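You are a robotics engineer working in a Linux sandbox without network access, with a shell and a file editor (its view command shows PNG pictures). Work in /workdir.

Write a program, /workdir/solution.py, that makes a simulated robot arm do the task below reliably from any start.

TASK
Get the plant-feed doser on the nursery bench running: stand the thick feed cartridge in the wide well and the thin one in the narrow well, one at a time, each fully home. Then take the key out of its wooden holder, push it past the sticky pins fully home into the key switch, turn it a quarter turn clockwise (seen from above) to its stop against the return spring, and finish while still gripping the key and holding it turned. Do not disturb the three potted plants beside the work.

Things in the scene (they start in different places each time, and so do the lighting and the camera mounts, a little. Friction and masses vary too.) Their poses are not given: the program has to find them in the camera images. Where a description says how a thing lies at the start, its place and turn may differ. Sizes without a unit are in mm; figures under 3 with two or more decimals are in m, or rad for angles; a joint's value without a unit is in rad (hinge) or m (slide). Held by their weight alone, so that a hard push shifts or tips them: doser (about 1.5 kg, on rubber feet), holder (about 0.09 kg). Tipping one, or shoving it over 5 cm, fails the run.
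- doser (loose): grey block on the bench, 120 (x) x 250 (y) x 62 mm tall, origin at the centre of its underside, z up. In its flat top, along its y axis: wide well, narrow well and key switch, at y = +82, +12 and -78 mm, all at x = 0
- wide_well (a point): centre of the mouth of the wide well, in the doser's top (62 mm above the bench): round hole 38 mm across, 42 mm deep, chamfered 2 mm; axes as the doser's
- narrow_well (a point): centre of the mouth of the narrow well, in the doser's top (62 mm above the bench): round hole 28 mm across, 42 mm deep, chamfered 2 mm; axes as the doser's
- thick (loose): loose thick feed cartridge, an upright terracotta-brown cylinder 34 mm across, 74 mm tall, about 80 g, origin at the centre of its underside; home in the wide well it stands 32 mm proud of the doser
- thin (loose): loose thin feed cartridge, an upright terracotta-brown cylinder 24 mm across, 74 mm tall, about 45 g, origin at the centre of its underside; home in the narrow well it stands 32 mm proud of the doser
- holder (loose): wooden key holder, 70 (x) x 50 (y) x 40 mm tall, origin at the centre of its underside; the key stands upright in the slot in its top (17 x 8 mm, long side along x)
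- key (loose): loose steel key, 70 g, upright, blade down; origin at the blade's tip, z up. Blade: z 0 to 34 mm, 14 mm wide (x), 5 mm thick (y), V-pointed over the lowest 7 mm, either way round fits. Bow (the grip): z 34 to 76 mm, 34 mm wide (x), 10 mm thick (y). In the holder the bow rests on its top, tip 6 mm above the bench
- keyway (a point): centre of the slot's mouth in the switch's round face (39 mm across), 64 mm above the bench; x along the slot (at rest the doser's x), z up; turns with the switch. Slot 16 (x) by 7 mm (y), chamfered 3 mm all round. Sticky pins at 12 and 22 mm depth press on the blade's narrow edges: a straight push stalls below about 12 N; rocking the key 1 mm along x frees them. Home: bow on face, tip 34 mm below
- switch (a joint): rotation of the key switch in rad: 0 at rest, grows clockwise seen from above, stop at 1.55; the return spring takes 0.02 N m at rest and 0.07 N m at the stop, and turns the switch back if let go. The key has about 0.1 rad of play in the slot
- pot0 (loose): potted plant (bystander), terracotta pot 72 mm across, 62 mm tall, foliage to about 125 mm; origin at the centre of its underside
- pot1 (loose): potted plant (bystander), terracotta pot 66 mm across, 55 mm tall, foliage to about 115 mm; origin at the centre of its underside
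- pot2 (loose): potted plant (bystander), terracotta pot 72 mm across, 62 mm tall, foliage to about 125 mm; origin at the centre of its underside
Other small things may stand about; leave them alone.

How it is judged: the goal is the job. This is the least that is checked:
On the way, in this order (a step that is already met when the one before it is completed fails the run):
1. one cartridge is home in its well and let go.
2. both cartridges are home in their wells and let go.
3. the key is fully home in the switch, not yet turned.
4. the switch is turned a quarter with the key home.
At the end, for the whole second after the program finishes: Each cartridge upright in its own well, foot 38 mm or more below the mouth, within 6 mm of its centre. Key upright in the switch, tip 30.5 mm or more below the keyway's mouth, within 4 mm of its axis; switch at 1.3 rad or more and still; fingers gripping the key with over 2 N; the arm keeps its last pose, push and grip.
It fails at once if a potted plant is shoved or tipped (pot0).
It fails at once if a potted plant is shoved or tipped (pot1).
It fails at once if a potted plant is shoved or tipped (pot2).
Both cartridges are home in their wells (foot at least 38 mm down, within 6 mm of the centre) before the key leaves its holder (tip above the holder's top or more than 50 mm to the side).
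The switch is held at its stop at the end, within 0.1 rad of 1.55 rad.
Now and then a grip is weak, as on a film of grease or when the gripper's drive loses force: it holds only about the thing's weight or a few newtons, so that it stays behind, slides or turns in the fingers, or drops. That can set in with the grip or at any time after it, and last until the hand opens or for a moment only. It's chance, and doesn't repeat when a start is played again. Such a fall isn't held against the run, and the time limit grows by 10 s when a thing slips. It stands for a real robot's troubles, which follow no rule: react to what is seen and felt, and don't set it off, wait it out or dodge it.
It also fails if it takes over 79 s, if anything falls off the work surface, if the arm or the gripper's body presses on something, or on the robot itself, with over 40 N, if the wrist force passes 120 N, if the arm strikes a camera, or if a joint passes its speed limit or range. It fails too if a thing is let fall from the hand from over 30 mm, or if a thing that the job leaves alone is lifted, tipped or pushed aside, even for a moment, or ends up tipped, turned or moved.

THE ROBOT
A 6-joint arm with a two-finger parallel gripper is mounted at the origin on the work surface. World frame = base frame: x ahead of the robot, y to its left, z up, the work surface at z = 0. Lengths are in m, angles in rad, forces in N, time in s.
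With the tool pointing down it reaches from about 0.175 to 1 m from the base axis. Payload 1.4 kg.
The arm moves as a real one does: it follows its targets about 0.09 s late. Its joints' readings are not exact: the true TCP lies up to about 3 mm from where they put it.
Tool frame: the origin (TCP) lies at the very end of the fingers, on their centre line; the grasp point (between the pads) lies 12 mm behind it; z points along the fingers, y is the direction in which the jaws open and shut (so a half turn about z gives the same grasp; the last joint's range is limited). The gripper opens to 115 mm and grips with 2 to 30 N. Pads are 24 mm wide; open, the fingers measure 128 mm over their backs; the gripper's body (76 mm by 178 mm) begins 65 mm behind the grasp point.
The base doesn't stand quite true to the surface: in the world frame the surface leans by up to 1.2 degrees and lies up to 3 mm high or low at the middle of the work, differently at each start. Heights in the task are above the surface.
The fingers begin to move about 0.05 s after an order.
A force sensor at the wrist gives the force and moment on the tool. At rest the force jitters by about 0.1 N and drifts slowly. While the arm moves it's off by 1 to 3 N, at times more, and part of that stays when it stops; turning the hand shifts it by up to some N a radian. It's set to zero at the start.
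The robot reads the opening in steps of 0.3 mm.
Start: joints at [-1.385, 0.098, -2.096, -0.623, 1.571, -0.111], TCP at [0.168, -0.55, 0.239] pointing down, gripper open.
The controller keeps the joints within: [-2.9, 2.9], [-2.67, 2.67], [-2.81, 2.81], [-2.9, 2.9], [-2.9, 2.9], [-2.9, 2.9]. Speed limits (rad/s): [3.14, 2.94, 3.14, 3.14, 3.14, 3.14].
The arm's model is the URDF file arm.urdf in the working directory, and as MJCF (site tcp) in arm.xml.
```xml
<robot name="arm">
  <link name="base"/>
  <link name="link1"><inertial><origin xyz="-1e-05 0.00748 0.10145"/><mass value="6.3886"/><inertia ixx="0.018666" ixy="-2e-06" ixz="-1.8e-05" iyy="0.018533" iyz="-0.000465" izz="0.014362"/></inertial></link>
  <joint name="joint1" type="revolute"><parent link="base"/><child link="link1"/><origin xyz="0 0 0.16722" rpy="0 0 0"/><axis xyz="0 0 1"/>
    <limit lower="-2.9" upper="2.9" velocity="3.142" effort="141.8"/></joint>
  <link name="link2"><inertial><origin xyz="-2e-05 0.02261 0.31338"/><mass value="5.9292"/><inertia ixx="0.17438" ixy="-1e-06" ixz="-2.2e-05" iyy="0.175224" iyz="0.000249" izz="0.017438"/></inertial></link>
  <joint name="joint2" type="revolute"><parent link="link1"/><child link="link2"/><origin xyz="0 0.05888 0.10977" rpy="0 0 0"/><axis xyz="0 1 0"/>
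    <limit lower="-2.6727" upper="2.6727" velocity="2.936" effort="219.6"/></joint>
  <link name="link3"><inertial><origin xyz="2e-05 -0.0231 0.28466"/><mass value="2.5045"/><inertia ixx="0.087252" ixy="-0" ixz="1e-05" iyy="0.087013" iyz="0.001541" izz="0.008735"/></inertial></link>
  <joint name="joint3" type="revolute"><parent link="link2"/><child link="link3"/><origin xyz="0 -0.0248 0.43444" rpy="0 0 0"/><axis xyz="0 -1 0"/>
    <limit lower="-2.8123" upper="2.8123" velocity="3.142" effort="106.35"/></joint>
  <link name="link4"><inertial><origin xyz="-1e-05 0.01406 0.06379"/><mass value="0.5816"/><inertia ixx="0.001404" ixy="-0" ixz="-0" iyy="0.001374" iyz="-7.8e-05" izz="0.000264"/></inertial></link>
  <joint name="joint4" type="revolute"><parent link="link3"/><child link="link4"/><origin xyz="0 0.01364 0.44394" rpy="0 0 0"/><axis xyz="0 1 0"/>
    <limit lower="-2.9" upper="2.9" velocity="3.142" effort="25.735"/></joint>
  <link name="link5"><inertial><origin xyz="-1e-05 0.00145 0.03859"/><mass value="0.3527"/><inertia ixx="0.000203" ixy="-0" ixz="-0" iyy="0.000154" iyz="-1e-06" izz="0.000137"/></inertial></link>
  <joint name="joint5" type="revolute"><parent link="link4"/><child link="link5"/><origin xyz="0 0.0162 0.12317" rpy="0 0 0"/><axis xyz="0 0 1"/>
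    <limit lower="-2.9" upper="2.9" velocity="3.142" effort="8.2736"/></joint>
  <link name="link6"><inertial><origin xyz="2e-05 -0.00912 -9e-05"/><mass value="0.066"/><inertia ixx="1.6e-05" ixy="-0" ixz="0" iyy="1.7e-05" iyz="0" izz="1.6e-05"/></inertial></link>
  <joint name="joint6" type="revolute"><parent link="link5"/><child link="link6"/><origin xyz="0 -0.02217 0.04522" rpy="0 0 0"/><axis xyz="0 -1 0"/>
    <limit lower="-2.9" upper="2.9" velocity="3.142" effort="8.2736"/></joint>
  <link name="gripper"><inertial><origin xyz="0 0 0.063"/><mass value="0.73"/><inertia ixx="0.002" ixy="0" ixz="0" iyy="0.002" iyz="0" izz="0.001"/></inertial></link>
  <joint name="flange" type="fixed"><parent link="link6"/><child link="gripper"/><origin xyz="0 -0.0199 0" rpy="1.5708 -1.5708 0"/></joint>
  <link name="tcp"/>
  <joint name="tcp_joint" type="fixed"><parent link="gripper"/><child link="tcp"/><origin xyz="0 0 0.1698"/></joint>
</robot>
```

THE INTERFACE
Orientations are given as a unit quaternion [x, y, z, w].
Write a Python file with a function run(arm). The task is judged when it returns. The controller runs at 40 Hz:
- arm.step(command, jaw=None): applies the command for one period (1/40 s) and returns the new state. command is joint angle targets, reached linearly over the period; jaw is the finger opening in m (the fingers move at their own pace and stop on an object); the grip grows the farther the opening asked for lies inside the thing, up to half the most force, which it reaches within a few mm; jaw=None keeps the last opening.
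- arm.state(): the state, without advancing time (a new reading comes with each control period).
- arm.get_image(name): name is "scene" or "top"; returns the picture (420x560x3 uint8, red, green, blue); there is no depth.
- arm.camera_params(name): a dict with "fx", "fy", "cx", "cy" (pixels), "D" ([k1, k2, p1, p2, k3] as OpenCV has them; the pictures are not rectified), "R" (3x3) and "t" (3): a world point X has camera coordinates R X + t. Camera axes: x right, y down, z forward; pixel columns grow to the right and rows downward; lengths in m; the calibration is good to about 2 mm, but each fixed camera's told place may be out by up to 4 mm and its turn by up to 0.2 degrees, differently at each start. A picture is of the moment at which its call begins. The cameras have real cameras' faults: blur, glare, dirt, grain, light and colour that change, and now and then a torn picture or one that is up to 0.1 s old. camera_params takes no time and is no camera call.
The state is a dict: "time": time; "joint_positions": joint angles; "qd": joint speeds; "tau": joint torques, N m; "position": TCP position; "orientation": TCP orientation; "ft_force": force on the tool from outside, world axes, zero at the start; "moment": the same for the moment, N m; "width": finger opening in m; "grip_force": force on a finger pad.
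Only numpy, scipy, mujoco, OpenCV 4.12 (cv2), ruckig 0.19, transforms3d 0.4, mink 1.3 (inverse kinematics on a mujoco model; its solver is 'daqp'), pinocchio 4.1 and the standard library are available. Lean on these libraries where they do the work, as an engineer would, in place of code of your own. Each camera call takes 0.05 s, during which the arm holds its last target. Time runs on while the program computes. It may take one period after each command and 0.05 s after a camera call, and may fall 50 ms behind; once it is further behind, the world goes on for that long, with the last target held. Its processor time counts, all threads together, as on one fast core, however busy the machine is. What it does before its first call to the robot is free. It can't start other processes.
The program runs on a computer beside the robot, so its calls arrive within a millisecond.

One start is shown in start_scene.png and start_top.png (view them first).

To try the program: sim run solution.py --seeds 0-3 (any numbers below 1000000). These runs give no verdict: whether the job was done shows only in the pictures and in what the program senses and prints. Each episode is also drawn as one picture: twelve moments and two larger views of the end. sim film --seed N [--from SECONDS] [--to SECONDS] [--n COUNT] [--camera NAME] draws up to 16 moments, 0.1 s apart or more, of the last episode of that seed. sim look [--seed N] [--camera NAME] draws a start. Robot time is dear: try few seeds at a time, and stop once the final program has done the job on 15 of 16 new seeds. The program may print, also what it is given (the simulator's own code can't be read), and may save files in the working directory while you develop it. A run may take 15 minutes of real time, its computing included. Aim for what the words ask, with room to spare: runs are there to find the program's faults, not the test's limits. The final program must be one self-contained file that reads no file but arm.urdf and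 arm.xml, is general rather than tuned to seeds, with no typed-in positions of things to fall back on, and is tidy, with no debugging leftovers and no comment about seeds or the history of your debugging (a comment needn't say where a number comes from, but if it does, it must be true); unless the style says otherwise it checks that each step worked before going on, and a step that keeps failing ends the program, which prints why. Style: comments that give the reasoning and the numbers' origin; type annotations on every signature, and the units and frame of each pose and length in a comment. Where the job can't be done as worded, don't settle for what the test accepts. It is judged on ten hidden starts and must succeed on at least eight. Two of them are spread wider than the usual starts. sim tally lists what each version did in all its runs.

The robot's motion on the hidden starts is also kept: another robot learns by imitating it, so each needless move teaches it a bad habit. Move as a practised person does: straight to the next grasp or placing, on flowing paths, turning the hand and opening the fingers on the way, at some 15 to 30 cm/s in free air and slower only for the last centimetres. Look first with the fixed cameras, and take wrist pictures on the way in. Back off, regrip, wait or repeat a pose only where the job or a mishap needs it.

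View /workdir/start_scene.png

View /workdir/start_top.png

```bash
cd /workdir; ls -la; cat arm.xml; sim --help; nproc; python -V
```

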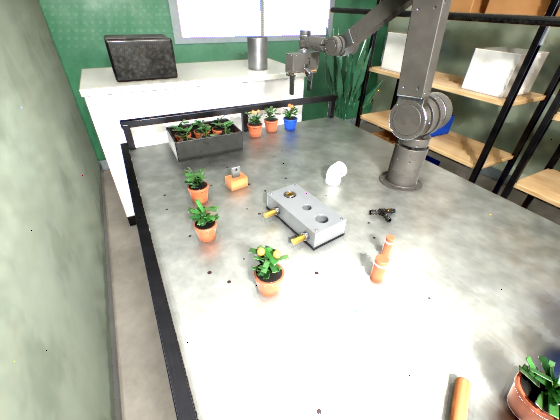

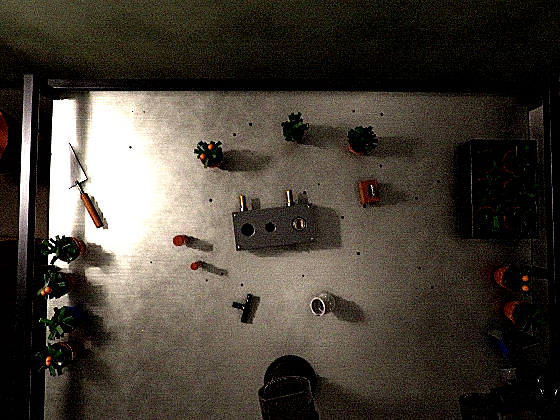

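```text
total 724
drwxr-xr-x  3 agent agent   4096 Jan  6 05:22 .
drwxr-xr-x 23 root  root    4096 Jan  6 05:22 ..
-rw-r--r--  1 agent agent   3050 Jan  1  1970 arm.urdf
-rw-r--r--  1 agent agent   2087 Jan  1  1970 arm.xml
drwxr-xr-x  2 agent agent   4096 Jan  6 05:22 pics
-rw-r--r--  1 agent agent 258629 Jan  1  1970 start_scene.png
-rw-r--r--  1 agent agent 456013 Jan  1  1970 start_top.png
<mujoco model="arm">
  <compiler angle="radian" eulerseq="XYZ"/>
  <worldbody>
    <body name="link1" pos="0 0 0.16722" euler="0 0 0">
      <joint name="joint1" axis="0 0 1" range="-2.9 2.9" armature="4.1"/>
      <inertial pos="-1e-05 0.00748 0.10145" mass="6.3886" fullinertia="0.018666 0.018533 0.014362 -2e-06 -1.8e-05 -0.000465"/>
      <body name="link2" pos="0 0.05888 0.10977" euler="0 0 0">
        <joint name="joint2" axis="0 1 0" range="-2.6727 2.6727" armature="10.9"/>
        <inertial pos="-2e-05 0.02261 0.31338" mass="5.9292" fullinertia="0.17438 0.175224 0.017438 -1e-06 -2.2e-05 0.000249"/>
        <body name="link3" pos="0 -0.0248 0.43444" euler="0 0 0">
          <joint name="joint3" axis="0 -1 0" range="-2.8123 2.8123" armature="3.72"/>
          <inertial pos="2e-05 -0.0231 0.28466" mass="2.5045" fullinertia="0.087252 0.087013 0.008735 -0 1e-05 0.001541"/>
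          <body name="link4" pos="0 0.01364 0.44394" euler="0 0 0">
            <joint name="joint4" axis="0 1 0" range="-2.9 2.9" armature="0.237"/>
            <inertial pos="-1e-05 0.01406 0.06379" mass="0.5816" fullinertia="0.001404 0.001374 0.000264 -0 -0 -7.8e-05"/>
            <body name="link5" pos="0 0.0162 0.12317" euler="0 0 0">
              <joint name="joint5" axis="0 0 1" range="-2.9 2.9" armature="0.0234"/>
              <inertial pos="-1e-05 0.00145 0.03859" mass="0.3527" fullinertia="0.000203 0.000154 0.000137 -0 -0 -1e-06"/>
              <body name="link6" pos="0 -0.02217 0.04522" euler="0 0 0">
                <joint name="joint6" axis="0 -1 0" range="-2.9 2.9" armature="0.0195"/>
                <inertial pos="2e-05 -0.00912 -9e-05" mass="0.066" fullinertia="1.6e-05 1.7e-05 1.6e-05 -0 0 0"/>
                <body name="gripper" pos="0 -0.0199 0" euler="1.5708 -1.5708 0">
                  <inertial pos="0 0 0.063" mass="0.73" diaginertia="0.002 0.002 0.001"/>
                  <site name="tcp" pos="0 0 0.1698"/>
                </body>
              </body>
            </body>
          </body>
        </body>
      </body>
    </body>
  </worldbody>
</mujoco>usage: sim [-h] {run,look,film,tally} ...

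positional arguments:
  {run,look,film,tally}

options:
  -h, --help            show this help message and exit
4
Python 3.13.15
```

```bash
cd /workdir; for c in run look film tally; do sim $c --help; done; ls pics; cat arm.urdf | head -5; pip list 2>/dev/null
```

```bash
cd /workdir; python -c "
import cv2
for n,b in (('scene',(160,140,420,310)),('top',(160,100,420,330))):
    im=cv2.imread(f'start_{n}.png')[b[1]:b[3],b[0]:b[2]]
    cv2.imwrite(f'/tmp/z_{n}.png',cv2.resize(im,None,fx=5,fy=5,interpolation=cv2.INTER_CUBIC))
"
```

```text
usage: sim run [-h] [--seeds SEEDS] [--film] program

positional arguments:
  program

options:
  -h, --help     show this help message and exit
  --seeds SEEDS
  --film
usage: sim look [-h] [--seed SEED] [--camera CAMERA]

options:
  -h, --help       show this help message and exit
  --seed SEED
  --camera CAMERA
usage: sim film [-h] [--seed SEED] [--from START] [--to STOP] [--n N]
                [--camera CAMERA]

options:
  -h, --help       show this help message and exit
  --seed SEED
  --from START
  --to STOP
  --n N
  --camera CAMERA
usage: sim tally [-h] [program]

positional arguments:
  program

options:
  -h, --help  show this help message and exit
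<robot name="arm">
  <link name="base"/>
  <link name="link1"><inertial><origin xyz="-1e-05 0.00748 0.10145"/><mass value="6.3886"/><inertia ixx="0.018666" ixy="-2e-06" ixz="-1.8e-05" iyy="0.018533" iyz="-0.000465" izz="0.014362"/></inertial></link>
  <joint name="joint1" type="revolute"><parent link="base"/><child link="link1"/><origin xyz="0 0 0.16722" rpy="0 0 0"/><axis xyz="0 0 1"/>
    <limit lower="-2.9" upper="2.9" velocity="3.142" effort="141.8"/></joint>
```

View /tmp/z_scene.png

View /tmp/z_top.png

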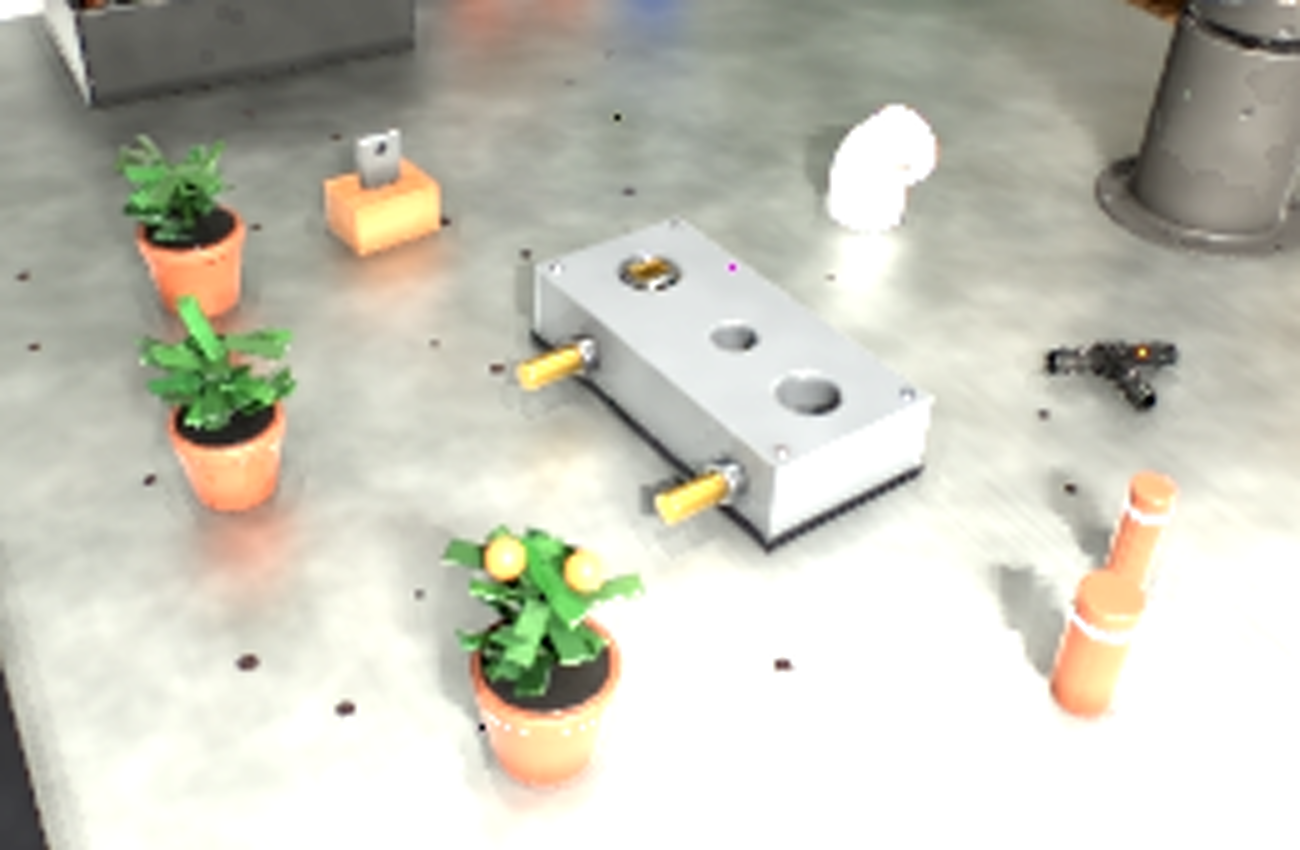

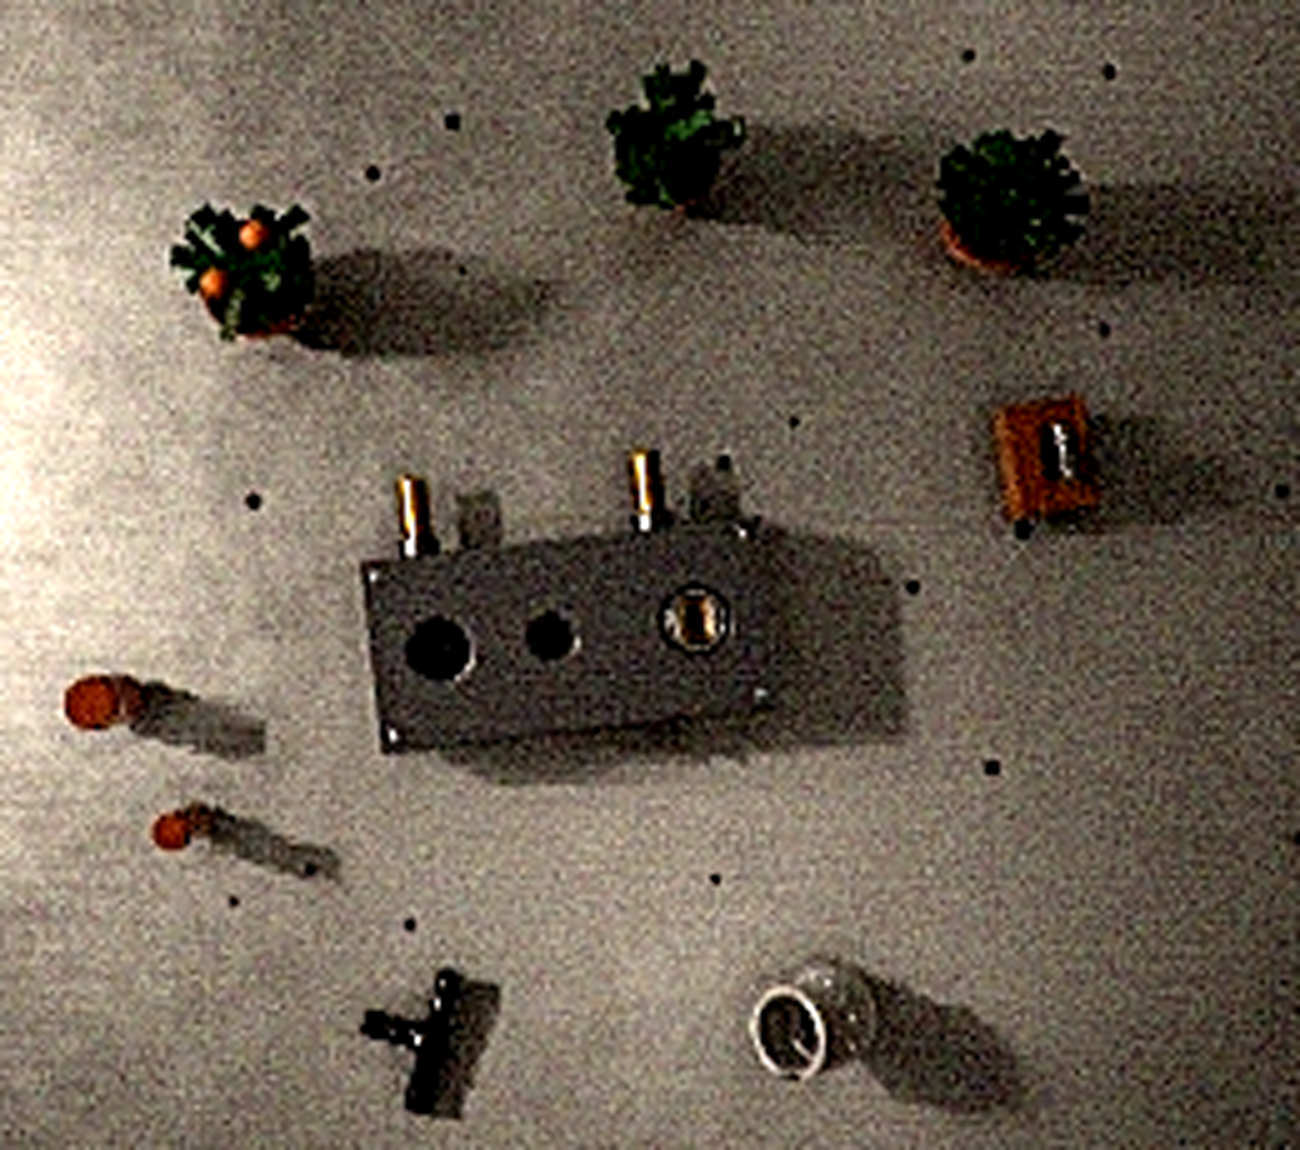

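```bash
cd /workdir; mkdir -p dev data; cat > dev/capture.py <<'E'
import numpy as np, pickle, os, time
def run(arm):
    d={'cam':{n:arm.camera_params(n) for n in ('scene','top')},'im':{'scene':[],'top':[]},'st':arm.state()}
    for i in range(5):
        for n in ('top','scene'):
            d['im'][n].append(arm.get_image(n))
    k=len(os.listdir('/workdir/data'))
    print(k, d['cam'], d['st'], arm.state()['time'])
    pickle.dump(d,open(f'/workdir/data/{time.time_ns()}.pkl','wb'))
E
time sim run dev/capture.py --seeds 0-1; ls data pics; sim look --seed 2
```

```text
seed 0: ran (1.8 s)
  peaks (forces smoothed over 0.04 s; joint_speed as a share of its limit): {'wrist_N': 0.02, 'joint_speed': 0.0}
  printed:
    0 {'scene': {'fx': 288.98333333333335, 'fy': 288.98333333333335, 'cx': 279.5, 'cy': 209.5, 'D': array([-0.0033,  0.0014,  0.    ,  0.    ,  0.    ]), 'R': array([[-0.8902479 ,  0.45530009,  0.01266882],
           [ 0.25982449,  0.53048656, -0.80689234],
           [-0.37409879, -0.71504254, -0.59056266]]), 't': array([ 0.49150164, -0.11142228,  1.18012955])}, 'top': {'fx': 378.0991666666667, 'fy': 377.6208333333334, 'cx': 283.57166666666666, 'cy': 209.75083333333333, 'D': array([-0.0562 ,  0.06441,  0.0006 ,  0.00081, -0.02084]), 'R': array([[-0.00593457, -0.99994378, -0.00878741],
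           [-0.99740106,  0.00655002, -0.07175114],
           [ 0.07180466,  0.00833876, -0.99738386]]), 't': array([0.01350985, 0.58201199, 1.16857668])}} {'time': 0.0, 'joint_positions': array([-1.38539897,  0.09857265, -2.09716369, -0.62243402,  1.5707995 ,
           -0.11140491]), 'qd': array([ 6.16665260e-04, -4.53371312e-04, -1.44647502e-03,  3.41600059e-05,
           -8.43019542e-04,  7.14361962e-05]), 'tau': array([-5.71938491e-02, -1.72100205e+01,  1.42292108e+01, -2.33919292e+00,
           -8.78049519e-03,  2.01453917e-02]), 'position': array([ 0.1680168 , -0.54908556,  0.23730327]), 'orientation': array([ 0.80388487, -0.59478362, -0.00091709, -0.00085379]), 'ft_force': array([0., 0., 0.]), 'moment': array([-3.96793458e-05, -5.58301072e-04,  3.37722125e-04]), 'grip_force': 0.0, 'width': 0.115178} 0.5
seed 1: ran (1.8 s)
  peaks (forces smoothed over 0.04 s; joint_speed as a share of its limit): {'wrist_N': 0.02, 'joint_speed': 0.0}
  printed:
    0 {'scene': {'fx': 288.98333333333335, 'fy': 288.98333333333335, 'cx': 279.5, 'cy': 209.5, 'D': array([-0.0033,  0.0014,  0.    ,  0.    ,  0.    ]), 'R': array([[-0.87905957,  0.47629243,  0.01999465],
           [ 0.25455042,  0.50444218, -0.82507101],
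           [-0.40306122, -0.72019692, -0.56467517]]), 't': array([ 0.48028771, -0.11697595,  1.15825546])}, 'top': {'fx': 378.0991666666667, 'fy': 377.6208333333334, 'cx': 283.57166666666666, 'cy': 209.75083333333333, 'D': array([-0.0562 ,  0.06441,  0.0006 ,  0.00081, -0.02084]), 'R': array([[-2.02130346e-02, -9.99795604e-01,  4.28978539e-04],
           [-9.97661022e-01,  2.01418525e-02, -6.53206828e-02],
           [ 6.52986911e-02, -1.74830439e-03, -9.97864231e-01]]), 't': array([0.03416447, 0.5801609 , 1.19337674])}} {'time': 0.0, 'joint_positions': array([-1.38540849,  0.09858401, -2.09715851, -0.62242253,  1.57079348,
           -0.11139907]), 'qd': array([-0.00033171,  0.00026778, -0.00102377,  0.0001915 ,  0.00124729,
            0.0009595 ]), 'tau': array([  0.33604657, -17.51695375,  14.17013705,  -2.32473698,
             0.05996285,   0.04698342]), 'position': array([ 0.16801024, -0.54908696,  0.23729759]), 'orientation': array([ 0.80388029, -0.59478978, -0.00092561, -0.0008576 ]), 'ft_force': array([0., 0., 0.]), 'moment': array([0.00647103, 0.00431377, 0.00243835]), 'grip_force': 0.0, 'width': 0.115178} 0.5
2 run
data:
1799212966074501432.pkl
1799212966076180912.pkl

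pics:
picture: /workdir/pics/look_1.png

real	0m3.591s
user	0m0.018s
sys	0m0.004s
```

View /workdir/pics/look_1.png

```bash
cd /workdir; cat > dev/capture.py <<'E'
import numpy as np, pickle, os, time
def run(arm):
    d={'cam':{n:arm.camera_params(n) for n in ('scene','top')},'im':{'scene':[],'top':[]},'st':arm.state()}
    for i in range(5):
        for n in ('top','scene'):
            d['im'][n].append(arm.get_image(n))
    pickle.dump(d,open(f'/workdir/data/cap.pkl','wb'))
E
i=0; for f in data/17*; do mv $f data/a$i.pkl; i=$((i+1)); done; python -c "
import pickle
for i in (0,1): print(pickle.load(open(f'data/a{i}.pkl','rb'))['cam']['top']['t'])"
for s in $(seq 2 15); do sim run dev/capture.py --seeds $s >/dev/null; mv data/cap.pkl data/s$s.pkl; done; ls data pics
```

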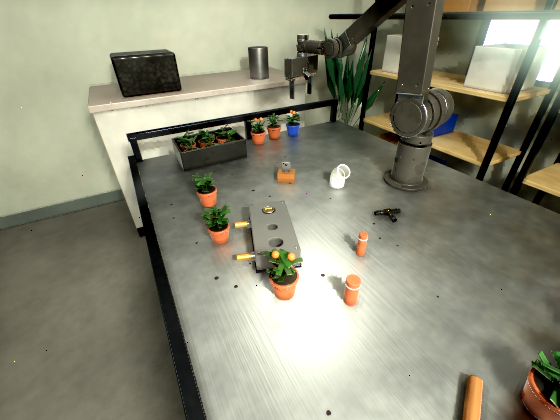

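```text
[0.03416447 0.5801609  1.19337674]
[0.01350985 0.58201199 1.16857668]
data:
a0.pkl
a1.pkl
s10.pkl
s11.pkl
s12.pkl
s13.pkl
s14.pkl
s15.pkl
s2.pkl
s3.pkl
s4.pkl
s5.pkl
s6.pkl
s7.pkl
s8.pkl
s9.pkl

pics:
look_1.png
```

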